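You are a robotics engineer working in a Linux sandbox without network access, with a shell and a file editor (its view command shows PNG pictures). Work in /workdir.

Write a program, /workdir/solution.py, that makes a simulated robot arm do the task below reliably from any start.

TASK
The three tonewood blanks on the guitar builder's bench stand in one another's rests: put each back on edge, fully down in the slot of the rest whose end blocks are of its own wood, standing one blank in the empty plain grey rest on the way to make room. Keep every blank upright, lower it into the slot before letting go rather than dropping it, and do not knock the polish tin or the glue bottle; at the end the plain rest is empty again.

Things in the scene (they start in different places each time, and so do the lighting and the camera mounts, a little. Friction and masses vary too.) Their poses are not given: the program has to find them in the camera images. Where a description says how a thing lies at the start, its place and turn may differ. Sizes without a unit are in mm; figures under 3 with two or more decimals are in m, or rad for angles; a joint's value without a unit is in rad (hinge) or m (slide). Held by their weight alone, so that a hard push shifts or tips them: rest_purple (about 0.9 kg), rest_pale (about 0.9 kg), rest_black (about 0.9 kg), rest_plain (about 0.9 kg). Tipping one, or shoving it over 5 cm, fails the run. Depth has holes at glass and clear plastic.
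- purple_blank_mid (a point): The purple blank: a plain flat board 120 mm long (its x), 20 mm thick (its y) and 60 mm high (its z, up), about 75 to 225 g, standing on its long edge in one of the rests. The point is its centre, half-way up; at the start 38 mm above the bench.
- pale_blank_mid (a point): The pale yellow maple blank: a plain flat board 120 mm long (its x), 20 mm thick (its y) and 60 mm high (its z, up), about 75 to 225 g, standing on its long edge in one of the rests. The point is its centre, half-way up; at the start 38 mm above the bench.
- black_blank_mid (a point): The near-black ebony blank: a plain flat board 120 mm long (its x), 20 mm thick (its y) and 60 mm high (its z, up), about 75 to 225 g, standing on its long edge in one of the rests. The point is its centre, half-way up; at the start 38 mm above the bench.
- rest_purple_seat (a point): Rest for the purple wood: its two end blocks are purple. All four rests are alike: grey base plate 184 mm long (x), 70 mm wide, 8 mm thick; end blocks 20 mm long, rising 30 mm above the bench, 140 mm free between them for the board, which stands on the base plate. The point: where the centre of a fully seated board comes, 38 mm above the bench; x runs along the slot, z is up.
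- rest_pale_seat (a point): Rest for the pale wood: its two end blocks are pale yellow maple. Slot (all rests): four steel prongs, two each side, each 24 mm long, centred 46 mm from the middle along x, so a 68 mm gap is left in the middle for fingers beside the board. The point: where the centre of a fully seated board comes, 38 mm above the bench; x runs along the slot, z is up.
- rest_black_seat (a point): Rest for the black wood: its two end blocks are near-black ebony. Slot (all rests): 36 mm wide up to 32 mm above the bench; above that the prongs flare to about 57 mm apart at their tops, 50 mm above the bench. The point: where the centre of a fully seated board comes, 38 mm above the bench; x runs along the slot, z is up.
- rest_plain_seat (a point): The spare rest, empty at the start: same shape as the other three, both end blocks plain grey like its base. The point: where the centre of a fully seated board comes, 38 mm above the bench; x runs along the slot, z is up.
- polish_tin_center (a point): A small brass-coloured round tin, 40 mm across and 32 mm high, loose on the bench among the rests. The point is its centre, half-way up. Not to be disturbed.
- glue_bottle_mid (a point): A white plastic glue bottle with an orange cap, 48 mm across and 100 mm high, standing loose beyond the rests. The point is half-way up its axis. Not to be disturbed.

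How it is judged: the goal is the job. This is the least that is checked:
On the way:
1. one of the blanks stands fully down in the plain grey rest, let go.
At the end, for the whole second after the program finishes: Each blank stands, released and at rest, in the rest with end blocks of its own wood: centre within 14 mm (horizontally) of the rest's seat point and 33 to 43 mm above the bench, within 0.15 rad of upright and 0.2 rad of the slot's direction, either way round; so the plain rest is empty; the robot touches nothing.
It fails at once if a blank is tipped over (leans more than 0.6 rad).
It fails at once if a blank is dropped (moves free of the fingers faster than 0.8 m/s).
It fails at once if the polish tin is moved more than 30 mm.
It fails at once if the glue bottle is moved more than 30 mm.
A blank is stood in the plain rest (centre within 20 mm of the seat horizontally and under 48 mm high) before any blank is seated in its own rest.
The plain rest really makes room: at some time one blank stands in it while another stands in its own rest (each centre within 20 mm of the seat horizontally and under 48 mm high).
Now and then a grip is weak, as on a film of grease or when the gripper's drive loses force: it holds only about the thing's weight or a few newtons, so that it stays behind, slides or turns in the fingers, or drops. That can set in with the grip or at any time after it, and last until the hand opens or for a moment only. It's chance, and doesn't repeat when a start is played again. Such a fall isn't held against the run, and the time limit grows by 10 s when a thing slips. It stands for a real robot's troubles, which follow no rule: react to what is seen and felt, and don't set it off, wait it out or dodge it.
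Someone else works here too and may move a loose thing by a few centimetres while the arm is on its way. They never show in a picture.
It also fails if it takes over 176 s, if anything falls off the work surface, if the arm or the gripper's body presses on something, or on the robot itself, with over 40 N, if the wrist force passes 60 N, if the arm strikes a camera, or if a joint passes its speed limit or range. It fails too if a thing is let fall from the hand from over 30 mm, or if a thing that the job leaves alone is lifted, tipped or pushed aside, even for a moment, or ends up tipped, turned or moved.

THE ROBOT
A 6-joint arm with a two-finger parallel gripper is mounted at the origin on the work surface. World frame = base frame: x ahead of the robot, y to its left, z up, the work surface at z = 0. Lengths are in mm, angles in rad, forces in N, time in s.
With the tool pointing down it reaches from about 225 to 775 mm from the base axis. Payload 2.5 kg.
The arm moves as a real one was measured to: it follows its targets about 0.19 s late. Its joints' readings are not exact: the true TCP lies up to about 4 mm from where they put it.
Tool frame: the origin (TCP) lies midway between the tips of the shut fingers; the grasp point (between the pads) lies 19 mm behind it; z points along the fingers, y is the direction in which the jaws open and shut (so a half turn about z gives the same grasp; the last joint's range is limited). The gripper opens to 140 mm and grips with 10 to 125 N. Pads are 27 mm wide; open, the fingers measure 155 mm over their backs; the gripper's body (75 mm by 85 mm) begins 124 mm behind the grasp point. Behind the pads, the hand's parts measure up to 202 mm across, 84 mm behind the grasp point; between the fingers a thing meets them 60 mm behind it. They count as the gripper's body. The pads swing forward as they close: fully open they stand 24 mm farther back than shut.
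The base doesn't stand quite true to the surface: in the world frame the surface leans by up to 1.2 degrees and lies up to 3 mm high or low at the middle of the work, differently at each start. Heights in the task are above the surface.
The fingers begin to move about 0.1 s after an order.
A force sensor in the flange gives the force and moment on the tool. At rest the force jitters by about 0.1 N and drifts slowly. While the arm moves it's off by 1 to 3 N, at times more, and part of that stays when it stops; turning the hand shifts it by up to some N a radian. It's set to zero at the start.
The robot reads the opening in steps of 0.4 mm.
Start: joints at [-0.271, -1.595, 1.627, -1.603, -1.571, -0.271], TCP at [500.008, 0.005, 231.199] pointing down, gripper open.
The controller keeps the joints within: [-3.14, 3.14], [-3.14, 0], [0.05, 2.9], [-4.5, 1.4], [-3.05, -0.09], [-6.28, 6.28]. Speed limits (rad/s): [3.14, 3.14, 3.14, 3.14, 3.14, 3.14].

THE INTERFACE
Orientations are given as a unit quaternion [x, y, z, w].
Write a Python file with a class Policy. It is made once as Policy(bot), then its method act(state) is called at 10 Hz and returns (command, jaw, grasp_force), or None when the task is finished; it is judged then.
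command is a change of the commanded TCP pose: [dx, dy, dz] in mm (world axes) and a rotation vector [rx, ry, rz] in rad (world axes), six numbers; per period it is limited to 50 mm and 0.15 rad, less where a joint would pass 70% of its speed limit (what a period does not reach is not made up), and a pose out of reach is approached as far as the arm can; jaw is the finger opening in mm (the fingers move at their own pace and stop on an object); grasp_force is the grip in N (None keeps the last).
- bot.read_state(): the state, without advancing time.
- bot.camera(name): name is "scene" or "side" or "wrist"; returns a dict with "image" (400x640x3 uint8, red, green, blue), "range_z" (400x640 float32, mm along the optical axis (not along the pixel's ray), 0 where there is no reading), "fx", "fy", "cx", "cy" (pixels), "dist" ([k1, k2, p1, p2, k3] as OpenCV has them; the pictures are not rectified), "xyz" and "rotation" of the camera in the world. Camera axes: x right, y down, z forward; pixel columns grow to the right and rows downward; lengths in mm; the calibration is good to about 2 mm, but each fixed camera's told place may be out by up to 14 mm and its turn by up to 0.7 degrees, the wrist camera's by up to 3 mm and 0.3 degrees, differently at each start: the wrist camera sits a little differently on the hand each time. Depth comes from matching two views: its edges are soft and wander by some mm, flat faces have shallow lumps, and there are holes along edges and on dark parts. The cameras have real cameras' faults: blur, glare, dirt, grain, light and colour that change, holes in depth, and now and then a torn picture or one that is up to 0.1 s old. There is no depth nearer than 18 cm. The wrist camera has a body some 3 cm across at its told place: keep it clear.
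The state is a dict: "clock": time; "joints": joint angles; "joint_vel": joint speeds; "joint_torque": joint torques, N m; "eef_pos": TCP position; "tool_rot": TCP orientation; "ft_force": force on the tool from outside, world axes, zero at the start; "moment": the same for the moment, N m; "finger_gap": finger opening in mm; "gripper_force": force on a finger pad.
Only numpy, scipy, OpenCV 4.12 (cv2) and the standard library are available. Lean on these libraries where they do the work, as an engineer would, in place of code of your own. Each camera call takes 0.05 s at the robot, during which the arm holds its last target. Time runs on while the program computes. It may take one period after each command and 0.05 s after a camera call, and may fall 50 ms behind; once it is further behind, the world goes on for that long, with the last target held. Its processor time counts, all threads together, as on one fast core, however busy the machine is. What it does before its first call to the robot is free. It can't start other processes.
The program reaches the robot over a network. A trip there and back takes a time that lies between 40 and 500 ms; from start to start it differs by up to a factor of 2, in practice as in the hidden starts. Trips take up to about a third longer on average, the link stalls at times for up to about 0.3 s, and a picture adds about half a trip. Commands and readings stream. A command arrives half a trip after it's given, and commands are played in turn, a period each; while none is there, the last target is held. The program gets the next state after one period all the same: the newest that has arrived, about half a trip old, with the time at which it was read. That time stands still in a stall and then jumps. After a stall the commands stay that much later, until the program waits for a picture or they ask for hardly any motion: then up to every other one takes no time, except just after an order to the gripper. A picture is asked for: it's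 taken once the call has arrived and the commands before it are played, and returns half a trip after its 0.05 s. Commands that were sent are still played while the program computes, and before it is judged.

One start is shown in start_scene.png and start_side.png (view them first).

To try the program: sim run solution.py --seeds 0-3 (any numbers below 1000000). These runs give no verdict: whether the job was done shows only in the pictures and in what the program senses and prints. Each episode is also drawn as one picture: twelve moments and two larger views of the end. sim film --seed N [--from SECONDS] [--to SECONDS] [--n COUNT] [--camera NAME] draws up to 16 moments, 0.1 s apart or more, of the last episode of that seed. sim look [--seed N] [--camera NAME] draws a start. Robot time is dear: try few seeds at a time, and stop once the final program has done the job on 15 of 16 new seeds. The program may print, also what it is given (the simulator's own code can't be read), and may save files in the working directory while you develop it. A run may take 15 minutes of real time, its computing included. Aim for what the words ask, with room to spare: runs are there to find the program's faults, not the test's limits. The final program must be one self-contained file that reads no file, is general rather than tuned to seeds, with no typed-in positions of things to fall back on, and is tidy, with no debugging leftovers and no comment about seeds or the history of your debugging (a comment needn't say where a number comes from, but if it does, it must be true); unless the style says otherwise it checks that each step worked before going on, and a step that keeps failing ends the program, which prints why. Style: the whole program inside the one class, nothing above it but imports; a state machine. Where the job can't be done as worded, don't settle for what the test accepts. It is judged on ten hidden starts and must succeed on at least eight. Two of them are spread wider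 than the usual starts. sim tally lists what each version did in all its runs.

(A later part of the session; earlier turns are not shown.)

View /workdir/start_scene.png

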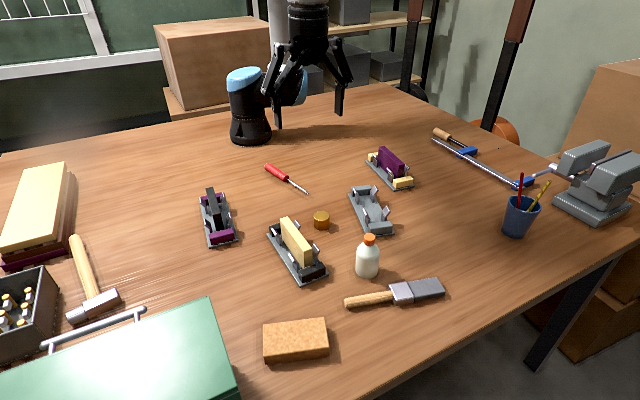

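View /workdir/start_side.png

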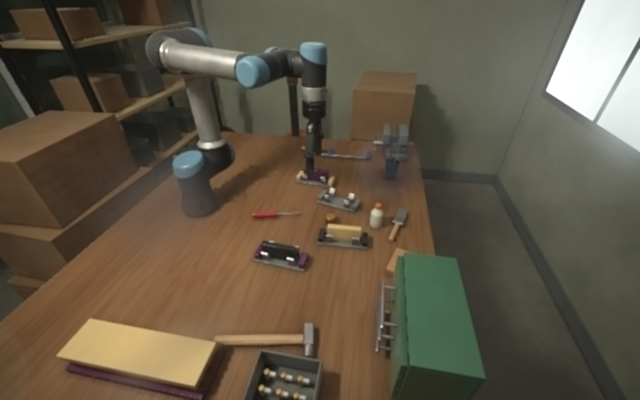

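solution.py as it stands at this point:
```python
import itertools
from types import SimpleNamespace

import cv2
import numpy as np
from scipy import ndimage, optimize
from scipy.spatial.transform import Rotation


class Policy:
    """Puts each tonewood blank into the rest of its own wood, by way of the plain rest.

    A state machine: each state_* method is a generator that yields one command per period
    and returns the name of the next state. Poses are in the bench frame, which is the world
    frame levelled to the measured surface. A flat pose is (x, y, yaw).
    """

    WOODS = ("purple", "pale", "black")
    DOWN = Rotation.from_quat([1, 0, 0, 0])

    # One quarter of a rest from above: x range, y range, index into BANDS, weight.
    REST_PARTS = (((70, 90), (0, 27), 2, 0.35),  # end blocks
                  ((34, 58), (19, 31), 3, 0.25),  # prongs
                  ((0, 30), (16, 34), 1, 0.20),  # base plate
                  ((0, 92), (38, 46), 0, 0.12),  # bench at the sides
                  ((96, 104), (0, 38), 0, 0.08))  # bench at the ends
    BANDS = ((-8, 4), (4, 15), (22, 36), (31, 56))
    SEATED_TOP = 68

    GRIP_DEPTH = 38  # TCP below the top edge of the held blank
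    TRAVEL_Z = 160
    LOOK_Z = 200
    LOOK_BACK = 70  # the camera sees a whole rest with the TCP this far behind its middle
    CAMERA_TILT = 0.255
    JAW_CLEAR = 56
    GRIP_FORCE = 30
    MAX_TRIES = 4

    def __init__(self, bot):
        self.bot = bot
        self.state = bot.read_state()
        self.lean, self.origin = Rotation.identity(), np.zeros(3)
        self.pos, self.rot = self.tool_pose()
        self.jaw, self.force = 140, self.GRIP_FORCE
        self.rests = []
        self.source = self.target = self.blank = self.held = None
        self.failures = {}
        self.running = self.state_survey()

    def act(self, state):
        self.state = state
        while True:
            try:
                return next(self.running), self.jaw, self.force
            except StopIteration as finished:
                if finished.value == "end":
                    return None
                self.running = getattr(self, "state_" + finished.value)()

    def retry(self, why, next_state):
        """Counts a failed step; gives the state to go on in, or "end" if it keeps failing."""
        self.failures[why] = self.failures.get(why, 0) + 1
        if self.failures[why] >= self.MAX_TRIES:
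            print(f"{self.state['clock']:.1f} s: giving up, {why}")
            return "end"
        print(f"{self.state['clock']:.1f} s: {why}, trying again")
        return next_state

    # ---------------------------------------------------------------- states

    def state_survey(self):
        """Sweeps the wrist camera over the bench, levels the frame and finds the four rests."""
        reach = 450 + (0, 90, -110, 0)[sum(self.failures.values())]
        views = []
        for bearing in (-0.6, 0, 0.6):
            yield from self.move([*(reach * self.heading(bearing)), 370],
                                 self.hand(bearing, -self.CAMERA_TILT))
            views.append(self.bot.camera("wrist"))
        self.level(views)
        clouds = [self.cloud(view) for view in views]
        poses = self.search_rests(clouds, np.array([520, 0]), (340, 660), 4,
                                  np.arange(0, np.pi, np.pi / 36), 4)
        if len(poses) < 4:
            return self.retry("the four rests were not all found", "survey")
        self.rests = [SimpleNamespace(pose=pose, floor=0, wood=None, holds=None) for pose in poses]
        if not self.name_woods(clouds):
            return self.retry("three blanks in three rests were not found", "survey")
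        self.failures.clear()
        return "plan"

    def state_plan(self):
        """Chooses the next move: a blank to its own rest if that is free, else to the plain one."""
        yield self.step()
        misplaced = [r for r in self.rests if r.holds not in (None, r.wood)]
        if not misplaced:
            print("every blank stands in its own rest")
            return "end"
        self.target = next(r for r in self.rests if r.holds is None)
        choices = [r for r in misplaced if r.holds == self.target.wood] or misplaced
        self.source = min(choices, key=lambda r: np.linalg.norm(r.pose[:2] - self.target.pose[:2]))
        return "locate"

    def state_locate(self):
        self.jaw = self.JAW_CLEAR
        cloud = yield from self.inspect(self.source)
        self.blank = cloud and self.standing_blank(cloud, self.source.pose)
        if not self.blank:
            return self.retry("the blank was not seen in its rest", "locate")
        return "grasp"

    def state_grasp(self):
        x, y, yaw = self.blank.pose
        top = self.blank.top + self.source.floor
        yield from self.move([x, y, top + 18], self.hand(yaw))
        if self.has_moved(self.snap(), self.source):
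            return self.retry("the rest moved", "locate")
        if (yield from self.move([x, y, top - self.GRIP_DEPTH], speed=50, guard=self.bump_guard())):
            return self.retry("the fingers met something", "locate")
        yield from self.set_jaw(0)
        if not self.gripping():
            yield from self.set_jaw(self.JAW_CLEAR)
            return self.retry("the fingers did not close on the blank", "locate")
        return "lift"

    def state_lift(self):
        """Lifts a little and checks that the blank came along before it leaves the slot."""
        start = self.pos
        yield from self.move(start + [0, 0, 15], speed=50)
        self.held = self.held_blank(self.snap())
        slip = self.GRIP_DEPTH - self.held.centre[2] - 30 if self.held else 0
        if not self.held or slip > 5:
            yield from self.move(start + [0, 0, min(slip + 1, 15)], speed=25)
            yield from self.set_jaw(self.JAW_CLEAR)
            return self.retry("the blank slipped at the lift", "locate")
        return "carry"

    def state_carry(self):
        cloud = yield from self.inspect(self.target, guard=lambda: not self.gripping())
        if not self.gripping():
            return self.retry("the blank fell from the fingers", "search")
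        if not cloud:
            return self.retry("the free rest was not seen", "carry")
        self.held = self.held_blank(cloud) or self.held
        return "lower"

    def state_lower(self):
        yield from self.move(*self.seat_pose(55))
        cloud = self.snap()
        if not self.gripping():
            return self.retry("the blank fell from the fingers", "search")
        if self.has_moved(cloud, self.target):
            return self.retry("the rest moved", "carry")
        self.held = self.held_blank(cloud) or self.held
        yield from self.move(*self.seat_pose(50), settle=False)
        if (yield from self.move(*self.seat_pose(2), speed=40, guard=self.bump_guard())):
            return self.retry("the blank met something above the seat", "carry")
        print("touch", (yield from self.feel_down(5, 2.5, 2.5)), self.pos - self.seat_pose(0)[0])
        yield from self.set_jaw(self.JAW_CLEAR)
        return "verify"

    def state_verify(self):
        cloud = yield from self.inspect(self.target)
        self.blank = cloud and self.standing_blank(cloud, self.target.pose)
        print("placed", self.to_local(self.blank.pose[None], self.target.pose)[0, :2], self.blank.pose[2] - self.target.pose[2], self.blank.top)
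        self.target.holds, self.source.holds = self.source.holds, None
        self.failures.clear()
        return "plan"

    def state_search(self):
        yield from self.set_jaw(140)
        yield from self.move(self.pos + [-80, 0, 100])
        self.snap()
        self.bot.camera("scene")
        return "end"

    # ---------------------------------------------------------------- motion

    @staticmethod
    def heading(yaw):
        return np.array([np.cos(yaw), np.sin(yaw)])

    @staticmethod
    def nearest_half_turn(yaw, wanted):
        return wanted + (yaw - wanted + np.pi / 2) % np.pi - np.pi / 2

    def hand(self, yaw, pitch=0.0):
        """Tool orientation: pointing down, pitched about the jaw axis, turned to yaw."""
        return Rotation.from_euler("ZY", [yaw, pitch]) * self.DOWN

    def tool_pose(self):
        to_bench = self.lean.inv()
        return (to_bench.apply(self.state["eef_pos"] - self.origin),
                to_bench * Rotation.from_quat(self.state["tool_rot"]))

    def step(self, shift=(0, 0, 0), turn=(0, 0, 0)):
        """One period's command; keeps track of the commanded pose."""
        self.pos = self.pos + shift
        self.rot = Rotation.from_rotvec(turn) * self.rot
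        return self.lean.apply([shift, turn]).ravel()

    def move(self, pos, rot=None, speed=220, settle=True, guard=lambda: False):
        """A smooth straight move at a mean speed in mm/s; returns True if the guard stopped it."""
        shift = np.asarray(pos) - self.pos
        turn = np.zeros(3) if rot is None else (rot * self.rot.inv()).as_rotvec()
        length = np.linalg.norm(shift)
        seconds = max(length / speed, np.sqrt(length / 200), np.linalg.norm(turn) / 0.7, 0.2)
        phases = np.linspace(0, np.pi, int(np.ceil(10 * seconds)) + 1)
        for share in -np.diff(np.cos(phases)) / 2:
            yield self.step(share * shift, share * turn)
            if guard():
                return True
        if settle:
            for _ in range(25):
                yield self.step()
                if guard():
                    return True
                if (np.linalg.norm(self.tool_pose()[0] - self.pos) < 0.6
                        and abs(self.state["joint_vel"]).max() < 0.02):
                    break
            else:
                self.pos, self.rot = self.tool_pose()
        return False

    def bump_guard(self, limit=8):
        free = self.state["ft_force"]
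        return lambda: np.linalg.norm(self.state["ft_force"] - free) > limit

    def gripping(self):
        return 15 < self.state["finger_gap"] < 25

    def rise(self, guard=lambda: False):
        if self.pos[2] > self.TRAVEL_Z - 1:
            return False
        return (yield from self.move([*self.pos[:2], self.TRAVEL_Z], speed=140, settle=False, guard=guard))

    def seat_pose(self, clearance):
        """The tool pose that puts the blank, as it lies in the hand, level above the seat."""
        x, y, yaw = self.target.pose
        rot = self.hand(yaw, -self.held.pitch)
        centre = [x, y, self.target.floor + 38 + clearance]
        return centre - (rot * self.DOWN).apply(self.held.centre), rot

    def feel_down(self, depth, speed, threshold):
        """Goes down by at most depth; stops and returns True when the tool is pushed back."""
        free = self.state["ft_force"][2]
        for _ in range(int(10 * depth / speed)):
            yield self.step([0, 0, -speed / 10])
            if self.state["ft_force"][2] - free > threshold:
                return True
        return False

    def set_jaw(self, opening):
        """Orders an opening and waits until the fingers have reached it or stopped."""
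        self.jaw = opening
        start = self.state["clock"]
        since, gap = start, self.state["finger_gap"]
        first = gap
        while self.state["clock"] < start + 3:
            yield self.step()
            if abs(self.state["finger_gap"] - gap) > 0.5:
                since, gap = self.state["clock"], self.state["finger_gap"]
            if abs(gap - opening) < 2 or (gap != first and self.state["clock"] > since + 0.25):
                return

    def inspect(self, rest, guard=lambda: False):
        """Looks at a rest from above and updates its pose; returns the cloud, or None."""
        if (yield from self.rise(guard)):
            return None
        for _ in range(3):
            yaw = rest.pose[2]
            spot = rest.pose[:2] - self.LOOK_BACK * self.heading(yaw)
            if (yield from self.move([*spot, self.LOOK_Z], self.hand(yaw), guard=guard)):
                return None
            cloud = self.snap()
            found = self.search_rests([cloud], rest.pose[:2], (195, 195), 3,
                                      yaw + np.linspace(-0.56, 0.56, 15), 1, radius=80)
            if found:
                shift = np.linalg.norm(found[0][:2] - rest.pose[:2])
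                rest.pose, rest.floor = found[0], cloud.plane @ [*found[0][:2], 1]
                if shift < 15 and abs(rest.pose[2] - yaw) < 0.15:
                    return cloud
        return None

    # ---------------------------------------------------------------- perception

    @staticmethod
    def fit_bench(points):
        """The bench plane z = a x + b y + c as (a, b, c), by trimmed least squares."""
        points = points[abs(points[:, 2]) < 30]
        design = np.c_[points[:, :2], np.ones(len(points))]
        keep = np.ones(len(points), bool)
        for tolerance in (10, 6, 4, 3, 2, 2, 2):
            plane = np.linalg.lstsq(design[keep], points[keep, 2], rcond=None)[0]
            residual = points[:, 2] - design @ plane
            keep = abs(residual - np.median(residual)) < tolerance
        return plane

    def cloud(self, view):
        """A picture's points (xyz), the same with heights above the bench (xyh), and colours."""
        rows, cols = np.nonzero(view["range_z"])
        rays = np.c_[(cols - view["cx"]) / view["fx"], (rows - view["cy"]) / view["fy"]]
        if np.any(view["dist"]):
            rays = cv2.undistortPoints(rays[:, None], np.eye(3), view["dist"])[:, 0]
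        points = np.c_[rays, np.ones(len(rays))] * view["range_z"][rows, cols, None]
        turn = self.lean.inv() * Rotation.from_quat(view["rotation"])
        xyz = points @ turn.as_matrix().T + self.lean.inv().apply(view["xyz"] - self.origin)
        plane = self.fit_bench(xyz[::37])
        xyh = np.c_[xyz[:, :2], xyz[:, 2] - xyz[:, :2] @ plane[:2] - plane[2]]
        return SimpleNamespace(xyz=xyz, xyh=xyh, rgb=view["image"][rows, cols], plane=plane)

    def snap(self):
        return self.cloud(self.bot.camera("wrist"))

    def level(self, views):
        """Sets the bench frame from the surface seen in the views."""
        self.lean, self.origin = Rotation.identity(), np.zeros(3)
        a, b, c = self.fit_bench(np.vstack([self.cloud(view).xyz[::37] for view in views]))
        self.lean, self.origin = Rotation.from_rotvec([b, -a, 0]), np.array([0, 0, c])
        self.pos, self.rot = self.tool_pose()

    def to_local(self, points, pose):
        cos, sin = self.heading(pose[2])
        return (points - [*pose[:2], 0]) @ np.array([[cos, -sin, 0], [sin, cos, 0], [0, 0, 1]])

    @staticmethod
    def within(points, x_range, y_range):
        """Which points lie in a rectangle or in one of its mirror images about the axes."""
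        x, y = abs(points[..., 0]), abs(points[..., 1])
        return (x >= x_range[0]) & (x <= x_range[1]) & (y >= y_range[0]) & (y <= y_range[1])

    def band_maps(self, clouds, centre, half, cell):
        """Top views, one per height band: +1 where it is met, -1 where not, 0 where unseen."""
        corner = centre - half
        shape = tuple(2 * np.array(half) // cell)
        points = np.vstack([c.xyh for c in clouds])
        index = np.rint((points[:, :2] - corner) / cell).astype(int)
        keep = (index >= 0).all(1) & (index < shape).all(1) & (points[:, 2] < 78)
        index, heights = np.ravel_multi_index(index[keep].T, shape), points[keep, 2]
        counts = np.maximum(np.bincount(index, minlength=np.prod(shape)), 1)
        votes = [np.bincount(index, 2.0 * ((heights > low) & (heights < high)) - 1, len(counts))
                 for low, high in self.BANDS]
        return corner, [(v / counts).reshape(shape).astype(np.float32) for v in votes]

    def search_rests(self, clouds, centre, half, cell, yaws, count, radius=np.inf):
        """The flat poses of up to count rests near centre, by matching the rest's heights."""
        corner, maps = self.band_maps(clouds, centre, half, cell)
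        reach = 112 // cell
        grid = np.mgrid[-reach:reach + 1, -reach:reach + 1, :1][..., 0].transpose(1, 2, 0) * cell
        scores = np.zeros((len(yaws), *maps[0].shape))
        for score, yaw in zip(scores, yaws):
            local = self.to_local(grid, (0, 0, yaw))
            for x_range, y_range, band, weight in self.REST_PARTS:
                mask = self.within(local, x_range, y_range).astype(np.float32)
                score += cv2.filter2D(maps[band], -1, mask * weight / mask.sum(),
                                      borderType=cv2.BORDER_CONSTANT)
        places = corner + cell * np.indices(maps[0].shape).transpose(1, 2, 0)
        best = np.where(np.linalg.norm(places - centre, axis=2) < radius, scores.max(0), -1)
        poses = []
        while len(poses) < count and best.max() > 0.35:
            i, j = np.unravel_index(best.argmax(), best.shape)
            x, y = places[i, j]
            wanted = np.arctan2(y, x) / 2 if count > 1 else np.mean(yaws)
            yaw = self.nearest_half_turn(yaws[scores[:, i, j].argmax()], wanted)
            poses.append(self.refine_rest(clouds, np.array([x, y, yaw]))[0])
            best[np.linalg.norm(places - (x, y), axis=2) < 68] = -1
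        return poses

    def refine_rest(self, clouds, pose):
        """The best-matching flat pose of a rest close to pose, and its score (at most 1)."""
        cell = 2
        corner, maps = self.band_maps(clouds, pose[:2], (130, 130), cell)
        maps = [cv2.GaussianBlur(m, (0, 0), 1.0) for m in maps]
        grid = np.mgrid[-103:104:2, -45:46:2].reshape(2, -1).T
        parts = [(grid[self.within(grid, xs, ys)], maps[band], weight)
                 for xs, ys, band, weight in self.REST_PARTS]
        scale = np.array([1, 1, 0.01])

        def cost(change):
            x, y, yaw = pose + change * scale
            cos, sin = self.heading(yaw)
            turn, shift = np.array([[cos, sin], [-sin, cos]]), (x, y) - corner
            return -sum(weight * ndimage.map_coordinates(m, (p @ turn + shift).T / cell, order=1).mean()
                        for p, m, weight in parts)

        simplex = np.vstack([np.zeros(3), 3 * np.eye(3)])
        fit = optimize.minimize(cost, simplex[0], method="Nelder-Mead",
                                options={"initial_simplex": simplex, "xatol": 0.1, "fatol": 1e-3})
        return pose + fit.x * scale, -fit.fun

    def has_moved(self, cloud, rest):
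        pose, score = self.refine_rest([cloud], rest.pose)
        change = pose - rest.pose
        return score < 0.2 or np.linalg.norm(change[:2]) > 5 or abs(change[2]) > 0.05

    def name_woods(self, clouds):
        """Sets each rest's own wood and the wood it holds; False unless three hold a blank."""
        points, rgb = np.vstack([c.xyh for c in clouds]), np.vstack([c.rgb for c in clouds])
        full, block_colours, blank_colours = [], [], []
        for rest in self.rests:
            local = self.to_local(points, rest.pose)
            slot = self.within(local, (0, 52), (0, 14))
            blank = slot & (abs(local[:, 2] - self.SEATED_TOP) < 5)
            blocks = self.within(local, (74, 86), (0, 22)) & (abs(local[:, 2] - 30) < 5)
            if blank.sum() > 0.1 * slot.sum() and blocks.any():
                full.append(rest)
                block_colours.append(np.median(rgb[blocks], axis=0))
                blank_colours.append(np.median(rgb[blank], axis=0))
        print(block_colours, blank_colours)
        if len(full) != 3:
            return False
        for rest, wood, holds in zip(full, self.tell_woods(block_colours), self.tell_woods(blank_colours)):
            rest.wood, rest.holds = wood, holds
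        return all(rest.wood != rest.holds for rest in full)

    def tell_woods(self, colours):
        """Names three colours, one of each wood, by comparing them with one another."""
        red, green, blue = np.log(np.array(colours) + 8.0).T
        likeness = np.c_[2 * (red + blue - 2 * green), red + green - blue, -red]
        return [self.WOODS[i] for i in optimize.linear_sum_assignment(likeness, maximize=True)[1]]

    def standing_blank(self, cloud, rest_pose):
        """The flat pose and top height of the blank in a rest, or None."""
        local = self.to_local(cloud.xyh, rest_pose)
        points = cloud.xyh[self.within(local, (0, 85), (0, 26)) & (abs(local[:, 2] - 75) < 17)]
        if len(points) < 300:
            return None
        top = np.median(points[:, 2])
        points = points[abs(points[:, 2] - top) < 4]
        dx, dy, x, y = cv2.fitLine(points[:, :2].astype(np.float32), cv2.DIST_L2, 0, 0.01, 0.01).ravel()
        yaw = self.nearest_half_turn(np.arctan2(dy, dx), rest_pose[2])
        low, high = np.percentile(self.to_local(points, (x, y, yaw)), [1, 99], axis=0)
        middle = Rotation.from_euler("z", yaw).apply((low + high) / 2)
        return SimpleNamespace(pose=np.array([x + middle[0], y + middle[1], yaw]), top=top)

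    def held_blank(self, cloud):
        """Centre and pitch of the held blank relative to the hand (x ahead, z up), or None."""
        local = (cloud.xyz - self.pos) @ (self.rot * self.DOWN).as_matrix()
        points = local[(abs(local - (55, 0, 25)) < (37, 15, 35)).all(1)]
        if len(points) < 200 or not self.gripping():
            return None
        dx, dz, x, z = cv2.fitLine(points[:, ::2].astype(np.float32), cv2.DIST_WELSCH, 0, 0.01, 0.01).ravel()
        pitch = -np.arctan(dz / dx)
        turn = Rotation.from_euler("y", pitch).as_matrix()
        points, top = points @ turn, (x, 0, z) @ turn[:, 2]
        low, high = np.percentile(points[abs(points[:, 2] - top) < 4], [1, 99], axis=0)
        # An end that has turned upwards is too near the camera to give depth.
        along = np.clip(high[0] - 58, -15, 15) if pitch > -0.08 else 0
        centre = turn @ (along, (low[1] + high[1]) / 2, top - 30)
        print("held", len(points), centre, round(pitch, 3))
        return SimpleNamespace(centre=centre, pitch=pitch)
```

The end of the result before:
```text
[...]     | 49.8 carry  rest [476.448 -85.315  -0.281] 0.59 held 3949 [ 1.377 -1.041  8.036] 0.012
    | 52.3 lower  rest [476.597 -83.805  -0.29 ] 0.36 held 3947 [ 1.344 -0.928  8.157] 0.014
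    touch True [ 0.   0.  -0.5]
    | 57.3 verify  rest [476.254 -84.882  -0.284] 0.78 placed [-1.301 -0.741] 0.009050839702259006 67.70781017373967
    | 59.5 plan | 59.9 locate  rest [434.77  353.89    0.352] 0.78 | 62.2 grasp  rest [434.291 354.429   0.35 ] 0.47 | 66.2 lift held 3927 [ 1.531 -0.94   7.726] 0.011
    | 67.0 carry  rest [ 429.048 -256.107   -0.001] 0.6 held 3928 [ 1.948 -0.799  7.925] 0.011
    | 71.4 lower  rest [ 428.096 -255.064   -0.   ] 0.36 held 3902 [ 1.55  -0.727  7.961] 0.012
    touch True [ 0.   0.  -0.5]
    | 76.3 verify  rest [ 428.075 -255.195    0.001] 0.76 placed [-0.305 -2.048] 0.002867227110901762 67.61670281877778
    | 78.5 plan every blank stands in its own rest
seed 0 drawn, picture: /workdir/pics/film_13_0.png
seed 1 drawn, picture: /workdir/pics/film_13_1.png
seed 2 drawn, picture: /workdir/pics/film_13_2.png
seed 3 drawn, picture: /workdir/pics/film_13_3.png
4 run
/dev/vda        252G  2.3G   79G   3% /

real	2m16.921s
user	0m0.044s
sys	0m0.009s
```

```bash
cd /workdir; cat > lg.py <<'E'
import pickle,sys,numpy as np,glob
np.set_printoptions(precision=1,suppress=True,linewidth=200)
L,P=pickle.load(open(glob.glob('d/r_*_%s.pkl'%sys.argv[1])[0],'rb'))
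for l in L:
    if float(sys.argv[2])<l[1]<float(sys.argv[3]): print(l[0][6:],'%.2f'%l[1],np.array(l[2:14]))
E
python3 lg.py 36 11.5 15.4; echo; python3 lg.py 36 20.8 22.6; echo; python3 lg.py 473 15 19.3; echo; python3 lg.py 616 21 27
```

View /workdir/pics/film_13_2.png

```text
grasp 11.57 [500.3 111.7  50.2 500.2 112.1  75.3   0.1  -0.8   0.1  56.    0.   56. ]
grasp 11.68 [500.3 111.7  43.4 500.3 112.1  69.5  -0.9  -0.9  -0.3  56.    0.   56. ]
grasp 11.78 [500.3 111.7  37.6 500.3 112.1  62.9  -0.   -0.4   0.7  56.    0.   56. ]
grasp 11.88 [500.3 111.7  33.2 500.3 112.1  55.9   0.2  -0.9   0.4  56.    0.   56. ]
grasp 11.97 [500.3 111.7  30.4 500.2 112.1  49.    0.3  -0.1   0.7  56.    0.   56. ]
grasp 12.07 [500.3 111.7  29.4 500.2 112.1  42.8   0.   -0.2  -0.2  56.    0.   56. ]
grasp 12.18 [500.3 111.7  29.4 500.2 112.1  37.4   0.   -0.2  -0.6  56.    0.   56. ]
grasp 12.28 [500.3 111.7  29.4 500.2 112.1  33.5  -0.1  -1.3   0.1  56.    0.   56. ]
grasp 12.38 [500.3 111.7  29.4 500.1 112.1  31.1  -0.1  -0.4  -0.1  56.    0.   56. ]
grasp 12.47 [500.3 111.7  29.4 500.1 112.1  30.   -0.4  -0.8   0.2  56.    0.   56. ]
grasp 12.57 [500.3 111.7  29.4 500.1 112.1  29.6  -0.   -0.6   0.1  56.    0.    0. ]
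grasp 12.68 [500.3 111.7  29.4 500.2 112.1  29.5  -0.3  -0.7   0.2  56.    0.    0. ]
grasp 12.78 [500.3 111.7  29.4 500.2 112.1  29.4  -0.2  -0.5   0.1  56.    0.    0. ]
grasp 12.88 [500.3 111.7  29.4 500.2 112.1  29.4  -0.3  -0.8   0.1  33.7   0.    0. ]
grasp 12.97 [500.3 111.7  29.4 500.3 112.1  29.6  -0.4  -0.8   1.9  19.   29.8   0. ]
grasp 13.07 [500.3 111.7  29.4 500.3 112.1  29.6  -0.1  -0.9   2.7  19.   29.9   0. ]
grasp 13.18 [500.3 111.7  29.4 500.3 112.   29.6  -0.2  -0.8   2.2  19.   29.9   0. ]
grasp 13.28 [500.3 111.7  29.4 500.3 112.   29.5   0.1  -0.6   1.1  19.8   7.6   0. ]
grasp 13.38 [500.3 111.7  29.4 500.3 112.   29.5   0.1  -0.6   0.8  19.8   7.2   0. ]
grasp 13.47 [500.3 111.7  29.4 500.2 112.   29.5   0.2  -0.7   0.7  19.8   7.2   0. ]
lift 13.57 [500.3 111.7  33.2 500.3 112.1  29.5  -0.   -0.8   0.8  19.8   7.1   0. ]
lift 13.68 [500.3 111.7  40.7 500.3 112.   29.5  -0.   -0.8   1.   19.8   7.1   0. ]
lift 13.78 [500.3 111.7  44.4 500.1 112.1  29.6   0.2  -0.3  -0.6  19.8   7.    0. ]
lift 13.88 [500.3 111.7  44.4 500.  112.1  31.5  -0.3  -0.4  -1.5  19.8   6.7   0. ]
lift 13.97 [500.3 111.7  44.4 500.1 112.   36.   -0.3  -0.4  -0.4  19.8   5.9   0. ]
lift 14.07 [500.3 111.7  44.4 500.2 112.   40.5   0.1  -0.9  -0.1  19.8   5.2   0. ]
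lift 14.18 [500.3 111.7  44.4 500.2 112.   42.9   0.   -0.7  -0.4  19.8   7.    0. ]
lift 14.28 [500.3 111.7  44.4 500.2 112.1  43.8  -0.3  -0.7  -1.   19.8   7.    0. ]
lift 14.38 [500.3 111.7  44.4 500.1 112.1  44.2  -0.1  -0.7  -0.9  19.8   7.    0. ]
lift 14.68 [500.3 111.7  44.4 500.1 112.1  44.4  -0.1  -0.3  -1.1  19.8   7.    0. ]
lift 14.78 [500.3 111.7  44.4 500.1 112.1  44.4  -0.1  -0.6  -0.7  19.8   7.    0. ]
lift 14.88 [500.3 111.7  44.4 500.1 112.1  44.4  -0.   -0.4  -1.   19.8   7.   56. ]
lift 14.97 [500.3 111.7  44.4 500.1 112.1  44.4  -0.   -0.7  -0.9  19.8   7.   56. ]
lift 15.07 [500.3 111.7  44.4 500.1 112.1  44.4  -0.1  -0.4  -0.9  19.8   7.   56. ]
lift 15.18 [500.3 111.7  44.4 500.2 112.1  44.4  -0.3  -0.2  -0.4  42.1   0.   56. ]
locate 15.28 [500.3 111.7  47.9 500.2 112.1  44.4  -0.2  -0.4  -0.3  56.    0.   56. ]
locate 15.38 [500.3 111.7  57.9 500.2 112.1  44.4  -0.3  -0.3  -0.3  56.    0.   56. ]

grasp 20.86 [499.6 109.2  29.4 499.5 109.6  29.6  -0.5  -0.8  -0.1  56.    0.    0. ]
grasp 20.96 [499.6 109.2  29.4 499.5 109.6  29.4  -0.2  -0.8   0.3  56.    0.    0. ]
grasp 21.06 [499.6 109.2  29.4 499.5 109.6  29.4  -0.2  -0.4   0.2  56.    0.    0. ]
grasp 21.16 [499.6 109.2  29.4 499.5 109.6  29.4  -0.3  -0.3  -0.   35.9   0.    0. ]
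grasp 21.26 [499.6 109.2  29.4 499.7 109.6  29.5  -0.8  -0.2   2.5  19.   29.9   0. ]
grasp 21.36 [499.6 109.2  29.4 499.7 109.6  29.5  -0.6  -0.6   2.5  19.   29.8   0. ]
grasp 21.46 [499.6 109.2  29.4 499.7 109.6  29.5  -0.4  -0.5   2.2  19.   29.8   0. ]
lift 21.56 [499.6 109.2  31.6 499.7 109.6  29.5  -0.6  -0.5   2.2  19.   29.8   0. ]
lift 21.66 [499.6 109.2  36.9 499.7 109.6  29.5  -0.3  -0.6   2.3  19.   29.8   0. ]
lift 21.76 [499.6 109.2  42.2 499.6 109.6  29.6   0.1  -0.4  -0.7  19.   29.5   0. ]
lift 21.86 [499.6 109.2  44.4 499.3 109.6  30.4   0.   -0.9  -2.   19.   29.4   0. ]
lift 21.96 [499.6 109.2  44.4 499.3 109.6  33.3  -0.3  -1.3  -2.1  19.   29.4   0. ]
lift 22.06 [499.6 109.2  44.4 499.4 109.6  37.6   0.6  -1.   -1.8  19.   29.4   0. ]
lift 22.16 [499.6 109.2  44.4 499.5 109.6  41.2  -0.8  -0.8  -1.2  19.   29.4   0. ]
lift 22.26 [499.6 109.2  44.4 499.5 109.6  43.1  -0.3  -0.9  -1.8  19.   29.4   0. ]
lift 22.36 [499.6 109.2  44.4 499.4 109.6  43.8  -0.3  -0.5  -1.9  19.   29.4   0. ]
carry 22.46 [499.6 109.2  47.9 499.4 109.6  44.1  -0.4  -0.7  -1.8  19.   29.4   0. ]

grasp 15.10 [ 464.2 -349.5   31.6  463.9 -348.9   32.6    2.2   -0.4    0.5   56.     0.    56. ]
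grasp 15.21 [ 464.2 -349.5   31.6  464.  -348.9   32.     2.    -1.     0.2   56.     0.    56. ]
grasp 15.30 [ 464.2 -349.5   31.6  464.  -348.9   31.8    2.2   -1.     0.3   56.     0.    56. ]
grasp 15.40 [ 464.2 -349.5   31.6  464.  -348.9   31.7    2.1   -1.     0.4   56.     0.     0. ]
grasp 15.50 [ 464.2 -349.5   31.6  464.  -348.9   31.6    2.3   -1.2    0.3   56.     0.     0. ]
grasp 15.60 [ 464.2 -349.5   31.6  464.  -348.9   31.6    2.    -1.4    0.5   56.     0.     0. ]
grasp 15.71 [ 464.2 -349.5   31.6  464.  -348.9   31.6    2.2   -0.9    0.4   43.9    0.     0. ]
grasp 15.80 [ 464.2 -349.5   31.6  464.  -348.9   31.6    3.1    0.6    0.3   21.2    0.     0. ]
grasp 15.90 [ 464.2 -349.5   31.6  464.  -349.    31.7    2.2   -1.1    1.6   19.    29.6    0. ]
grasp 16.00 [ 464.2 -349.5   31.6  464.  -349.    31.7    2.2   -1.1    1.6   19.    29.6    0. ]
grasp 16.11 [ 464.2 -349.5   31.6  464.1 -349.    31.8    2.    -1.2    1.3   19.    29.6    0. ]
lift 16.21 [ 464.2 -349.5   35.4  464.  -349.    31.7    1.8   -1.2    1.3   19.    29.7    0. ]
lift 16.31 [ 464.2 -349.5   42.9  464.  -349.    31.7    2.1   -1.5    0.8   19.8    9.8    0. ]
lift 16.40 [ 464.2 -349.5   46.6  464.  -349.    31.7    2.    -1.4    0.5   19.8    8.9    0. ]
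lift 16.50 [ 464.2 -349.5   46.6  463.9 -348.9   32.4    2.3   -0.8   -0.9   19.8    8.7    0. ]
lift 16.60 [ 464.2 -349.5   46.6  463.9 -348.8   35.7    1.9   -1.1   -1.3   19.    36.8    0. ]
lift 16.70 [ 464.2 -349.5   46.6  463.9 -348.9   40.6    1.7   -0.3   -1.1   19.    36.8    0. ]
lift 16.81 [ 464.2 -349.5   46.6  464.  -349.    44.3    2.3   -0.5   -0.7   19.    36.8    0. ]
lift 16.90 [ 464.2 -349.5   46.6  464.  -348.9   45.7    2.9   -0.8   -0.9   19.    36.8    0. ]
lift 17.00 [ 464.2 -349.5   46.6  464.  -348.9   46.2    2.4   -1.1   -1.    19.    36.8    0. ]
lift 17.10 [ 464.2 -349.5   46.6  464.  -348.9   46.4    2.6   -0.8   -0.9   19.    36.8    0. ]
lift 17.20 [ 464.2 -349.5   46.6  463.9 -348.9   46.5    2.5   -1.2   -1.    19.    36.8    0. ]
lift 17.30 [ 464.2 -349.5   46.6  463.9 -348.9   46.5    2.2   -1.2   -1.1   19.    36.8    0. ]
lift 17.40 [ 464.2 -349.5   46.6  463.9 -348.9   46.5    2.1   -1.1   -1.    19.    36.8    0. ]
lift 17.51 [ 464.2 -349.5   46.6  463.9 -348.9   46.5    2.4   -1.2   -1.1   19.    36.8    0. ]
lift 17.61 [ 464.2 -349.5   46.6  463.9 -348.9   46.5    2.2   -0.7   -1.    19.    36.8    0. ]
lift 17.71 [ 464.2 -349.5   46.6  463.9 -348.9   46.5    2.2   -1.2   -1.2   19.    36.8    0. ]
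lift 17.81 [ 464.2 -349.5   46.6  463.9 -348.9   46.5    2.3   -0.9   -1.3   19.    36.8    0. ]
lift 17.90 [ 464.2 -349.5   46.6  463.9 -348.9   46.5    2.3   -1.    -1.    19.    36.8    0. ]
lift 18.01 [ 464.2 -349.5   46.6  463.9 -348.9   46.5    2.3   -1.1   -0.9   19.    36.8    0. ]
lift 18.10 [ 464.2 -349.5   46.6  463.9 -348.9   46.5    2.5   -1.1   -1.2   19.    36.8    0. ]
lift 18.21 [ 464.2 -349.5   46.6  463.9 -348.9   46.5    2.1   -0.9   -1.2   19.    36.8    0. ]
lift 18.31 [ 464.2 -349.5   46.6  463.9 -348.9   46.5    2.3   -1.2   -0.9   19.    36.8    0. ]
lift 18.40 [ 464.2 -349.5   46.6  463.9 -348.9   46.5    2.6   -1.    -1.2   19.    36.8    0. ]
lift 18.50 [ 464.2 -349.5   46.6  463.9 -348.9   46.5    2.3   -1.2   -1.    19.    36.8    0. ]
lift 18.60 [ 464.2 -349.5   46.6  463.9 -348.9   46.5    2.1   -1.    -0.9   19.    36.8    0. ]
lift 18.70 [ 464.2 -349.5   46.6  463.9 -348.9   46.5    2.5   -1.1   -1.2   19.    36.8    0. ]
lift 18.80 [ 464.2 -349.5   46.6  463.9 -348.9   46.5    2.3   -1.1   -1.5   19.    36.8    0. ]
lift 18.90 [ 464.2 -349.5   46.6  463.9 -348.9   46.5    2.3   -1.1   -1.3   19.    36.8    0. ]
carry 19.00 [ 463.9 -348.9   49.9  463.9 -348.9   46.5    2.2   -1.3   -1.1   19.    36.8    0. ]

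lower 21.06 [ 566.6 -380.9   85.7  534.8 -379.1  137.2   -0.7   -0.5   -1.2   19.    29.3    0. ]
lower 21.16 [ 566.6 -380.9   85.7  545.7 -379.6  119.5    0.7    0.6   -2.7   19.    29.3    0. ]
lower 21.26 [ 566.6 -380.9   85.7  554.7 -379.9  104.5   -0.3    0.7   -2.5   19.    29.3    0. ]
lower 21.35 [ 566.6 -380.9   85.7  560.5 -380.    94.7   -0.4    0.    -2.1   19.    29.3    0. ]
lower 21.46 [ 566.6 -380.9   85.7  564.1 -380.1   88.7   -0.2    0.2   -1.4   19.    29.3    0. ]
lower 21.56 [ 566.6 -380.9   85.7  565.5 -380.2   86.6   -0.1   -0.2   -1.3   19.    29.3    0. ]
lower 21.66 [ 566.6 -380.9   85.7  566.  -380.3   85.9   -0.1    0.2   -1.1   19.    29.3    0. ]
lower 21.76 [ 566.6 -380.9   85.7  566.2 -380.3   85.6   -0.3    0.2   -0.9   19.    29.3    0. ]
lower 21.86 [ 566.6 -380.9   85.7  566.3 -380.3   85.6   -0.2    0.3   -0.9   19.    29.3    0. ]
lower 21.96 [ 566.6 -380.9   85.7  566.3 -380.3   85.5   -0.1    0.    -1.1   19.    29.3    0. ]
lower 22.06 [ 566.6 -380.9   85.7  566.3 -380.3   85.5   -0.4    0.1   -1.3   19.    29.3    0. ]
lower 22.16 [ 566.6 -380.9   85.7  566.3 -380.3   85.5   -0.1    0.1   -1.1   19.    29.3    0. ]
lower 22.26 [ 566.6 -380.9   85.7  566.3 -380.3   85.5   -0.     0.3   -1.2   19.    29.3    0. ]
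lower 22.36 [ 566.6 -380.9   85.7  566.3 -380.3   85.5   -0.1    0.    -1.    19.    29.3    0. ]
lower 22.46 [ 566.6 -380.9   85.7  566.3 -380.3   85.5   -0.    -0.1   -1.1   19.    29.3    0. ]
lower 22.56 [ 566.6 -380.9   85.7  566.3 -380.3   85.5    0.    -0.2   -0.9   19.    29.3    0. ]
lower 22.66 [ 566.6 -380.9   85.7  566.3 -380.3   85.5   -0.1    0.1   -1.    19.    29.3    0. ]
lower 22.76 [ 566.6 -380.9   85.7  566.3 -380.3   85.5   -0.1   -0.2   -1.    19.    29.3    0. ]
lower 22.86 [ 566.6 -380.9   85.7  566.3 -380.3   85.5   -0.1    0.2   -0.9   19.    29.3    0. ]
lower 22.96 [ 566.6 -380.9   85.7  566.3 -380.3   85.5   -0.3    0.1   -1.    19.    29.3    0. ]
lower 23.06 [ 566.6 -380.9   85.7  566.3 -380.3   85.5   -0.2    0.1   -1.1   19.    29.3    0. ]
lower 23.16 [ 566.6 -380.9   85.7  566.3 -380.3   85.5   -0.    -0.1   -0.9   19.    29.3    0. ]
lower 23.26 [ 566.6 -380.9   85.7  566.3 -380.3   85.5    0.1    0.    -1.2   19.    29.3    0. ]
lower 23.36 [ 566.6 -380.9   85.7  566.3 -380.3   85.5   -0.1    0.3   -1.1   19.    29.3    0. ]
lower 23.46 [ 566.6 -380.9   85.7  566.3 -380.3   85.5   -0.2    0.1   -1.1   19.    29.3    0. ]
lower 23.56 [ 566.6 -380.9   85.7  566.3 -380.3   85.5   -0.2    0.1   -1.    19.    29.3    0. ]
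lower 23.66 [ 566.2 -380.3   83.2  566.3 -380.3   85.5   -0.1   -0.3   -1.1   19.    29.3    0. ]
lower 24.02 [ 566.  -380.2   80.8  566.3 -380.3   85.5   -0.     0.2   -1.1   19.    29.3    0. ]
lower 24.12 [ 566.  -380.2   80.   566.3 -380.3   85.5   -0.1   -0.1   -0.8   19.    29.3    0. ]
lower 24.23 [ 566.  -380.2   77.6  566.3 -380.3   84.9   -0.4    0.3   -0.7   19.    29.3    0. ]
lower 24.32 [ 566.  -380.2   73.8  566.2 -380.3   83.3    0.2   -0.4   -0.9   19.    29.3    0. ]
lower 24.43 [ 566.  -380.2   68.8  566.1 -380.2   81.6    0.2   -0.2   -1.4   19.    29.3    0. ]
lower 24.52 [ 566.  -380.2   63.   566.1 -380.3   80.     0.5    0.1   -1.7   19.    29.3    0. ]
lower 24.62 [ 566.  -380.2   56.8  566.1 -380.3   77.6   -0.4    0.4   -1.7   19.    29.3    0. ]
lower 24.73 [ 566.  -380.2   50.6  566.1 -380.3   74.     0.5    0.6   -0.9   19.    29.3    0. ]
lower 24.82 [ 566.  -380.2   44.8  566.1 -380.3   69.4   -0.1    0.3   -1.3   19.    29.3    0. ]
lower 24.93 [ 566.  -380.2   39.8  566.1 -380.3   64.     0.1    0.1   -1.4   19.    29.3    0. ]
lower 25.02 [ 566.  -380.2   36.   566.1 -380.3   58.1    0.7   -0.2   -1.1   19.    29.3    0. ]
lower 25.12 [ 566.  -380.2   33.6  566.1 -380.3   52.1    0.7    0.1   -1.    19.    29.3    0. ]
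lower 25.23 [ 566.  -380.2   32.8  566.1 -380.2   46.4   -0.2   -0.1   -1.1   19.    29.3    0. ]
lower 25.32 [ 566.  -380.2   32.8  566.  -380.3   41.4    0.4   -0.    -0.8   19.    29.3    0. ]
lower 25.43 [ 566.  -380.2   32.8  566.  -380.2   37.5   -0.6    0.1   -0.9   19.    29.3    0. ]
lower 25.52 [ 566.  -380.2   32.8  566.  -380.2   34.9    0.    -0.1   -1.8   19.    29.3    0. ]
lower 25.62 [ 566.  -380.2   32.8  566.  -380.2   33.6    0.2   -0.2   -1.5   19.    29.3    0. ]
lower 25.73 [ 566.  -380.2   32.5  566.  -380.2   33.1    0.2    0.    -1.3   19.    29.3    0. ]
lower 25.82 [ 566.  -380.2   32.3  566.  -380.2   32.9    0.2   -0.1   -1.1   19.    29.3    0. ]
lower 25.93 [ 566.  -380.2   32.   566.  -380.2   32.8    0.5    0.2   -1.2   19.    29.3    0. ]
lower 26.02 [ 566.  -380.2   31.8  566.  -380.2   32.7    0.1    0.1   -1.3   19.    29.3    0. ]
lower 26.12 [ 566.  -380.2   31.5  566.1 -380.2   32.6    0.2    0.3   -1.3   19.    29.3    0. ]
lower 26.23 [ 566.  -380.2   31.3  566.  -380.2   32.3    0.1    0.1   -1.3   19.    29.3    0. ]
lower 26.32 [ 566.  -380.2   31.   566.  -380.2   32.1    0.4    0.2   -1.2   19.    29.3    0. ]
lower 26.43 [ 566.  -380.2   30.8  566.  -380.2   31.9    0.1   -0.    -0.8   19.    29.4    0. ]
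lower 26.52 [ 566.  -380.2   30.5  566.1 -380.3   31.7    0.     0.5    0.8   19.    29.6    0. ]
lower 26.62 [ 566.  -380.2   30.5  566.2 -380.3   31.6    0.3    0.8    2.1   19.    29.7   56. ]
lower 26.73 [ 566.  -380.2   30.5  566.2 -380.3   31.5    0.1    1.1    4.1   19.    29.9   56. ]
lower 26.82 [ 566.  -380.2   30.5  566.3 -380.3   31.4    0.     1.4    5.7   19.    30.1   56. ]
lower 26.93 [ 566.  -380.2   30.5  566.2 -380.3   31.    -0.     0.1    0.7   31.1    0.    56. ]
```

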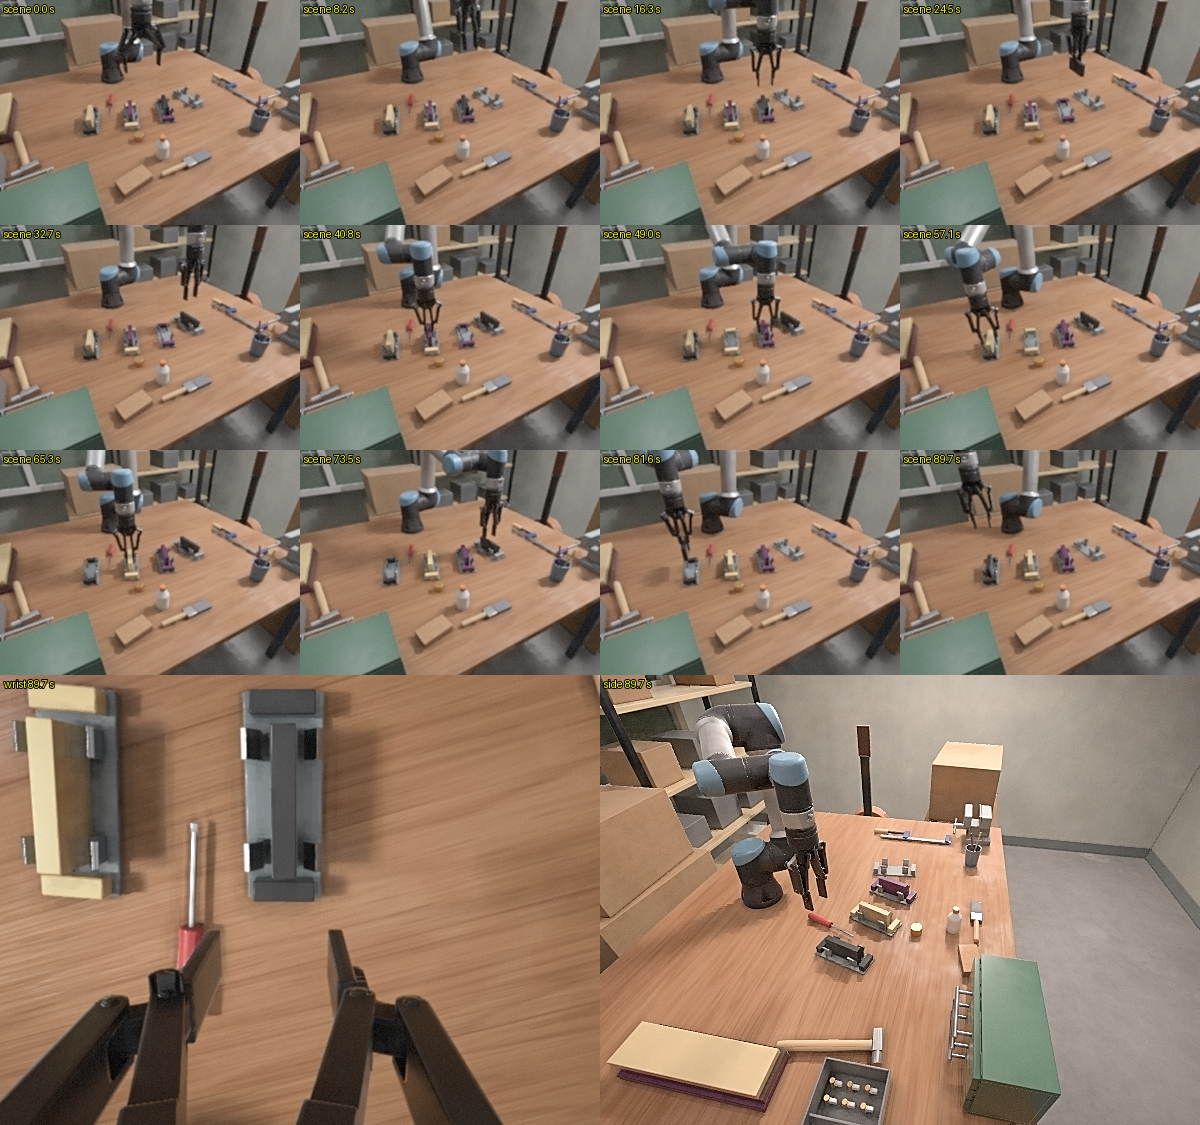

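```bash
cd /workdir; cat > off.py <<'E'
import pickle,glob,cv2,numpy as np
from scipy.spatial.transform import Rotation as R
np.set_printoptions(precision=2,suppress=True,linewidth=200)
def pics(f):
    o=[pickle.load(open(p,'rb')) for p in sorted(glob.glob(f[:-4]+'.*.pic'))]
    for c in o: c['range_z']=c['range_z'].astype('f4')/10
    return o
class B:
    def read_state(s): return dict(eef_pos=np.zeros(3),tool_rot=[1,0,0,0],finger_gap=19,clock=0)
E
cat > o1.py <<'E'
from off import *
exec(open('solution.py').read().replace('best.max() > 0.35:','best.max() > 0.1:\n            print(round(best.max(),2),end=" ")'))
ims=[]
for f in sorted(glob.glob('d/r_*.pkl')):
    o=pics(f); p=Policy(B()); p.level(o[:3]); cl=[p.cloud(v) for v in o[:3]]
    p.search_rests(cl,np.array([520,0]),(340,660),4,np.arange(0,np.pi,np.pi/36),7); print()
    c,m=p.band_maps(cl,np.array([520,0]),(400,720),3); ims.append((np.dstack([m[0],m[1],np.maximum(m[2],m[3])])*127+128)[::-1,::-1])
    L=pickle.load(open(f,'rb'))[0]; print([(l[0],round(l[1],1)) for l in L if l[13]==0 and l[11]<20.5 and l[12]<20])
cv2.imwrite('m.png',np.vstack([np.hstack(ims[:2]),np.hstack(ims[2:4])]))
E
python3 o1.py
```

View /workdir/m.png

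```text
0.68 0.66 0.61 0.58 0.17 0.11 
[]
0.62 0.6 0.6 0.52 0.15 
[('state_grasp', 14.0), ('state_grasp', 36.9), ('state_grasp', 55.3), ('state_grasp', 73.8)]
0.66 0.64 0.63 0.6 0.15 
[('state_grasp', 13.3), ('state_grasp', 13.4), ('state_grasp', 13.5), ('state_lift', 13.6), ('state_lift', 13.7), ('state_lift', 13.8), ('state_lift', 13.9), ('state_lift', 14.0), ('state_lift', 14.1), ('state_lift', 14.2), ('state_lift', 14.3), ('state_lift', 14.4), ('state_lift', 14.7), ('state_lift', 14.8)]
0.66 0.64 0.62 0.6 0.15 
[('state_lift', 16.3), ('state_lift', 16.4), ('state_lift', 16.5)]
[ WARN:0@5.279] global loadsave.cpp:1063 imwrite_ Unsupported depth image for selected encoder is fallbacked to CV_8U.
```

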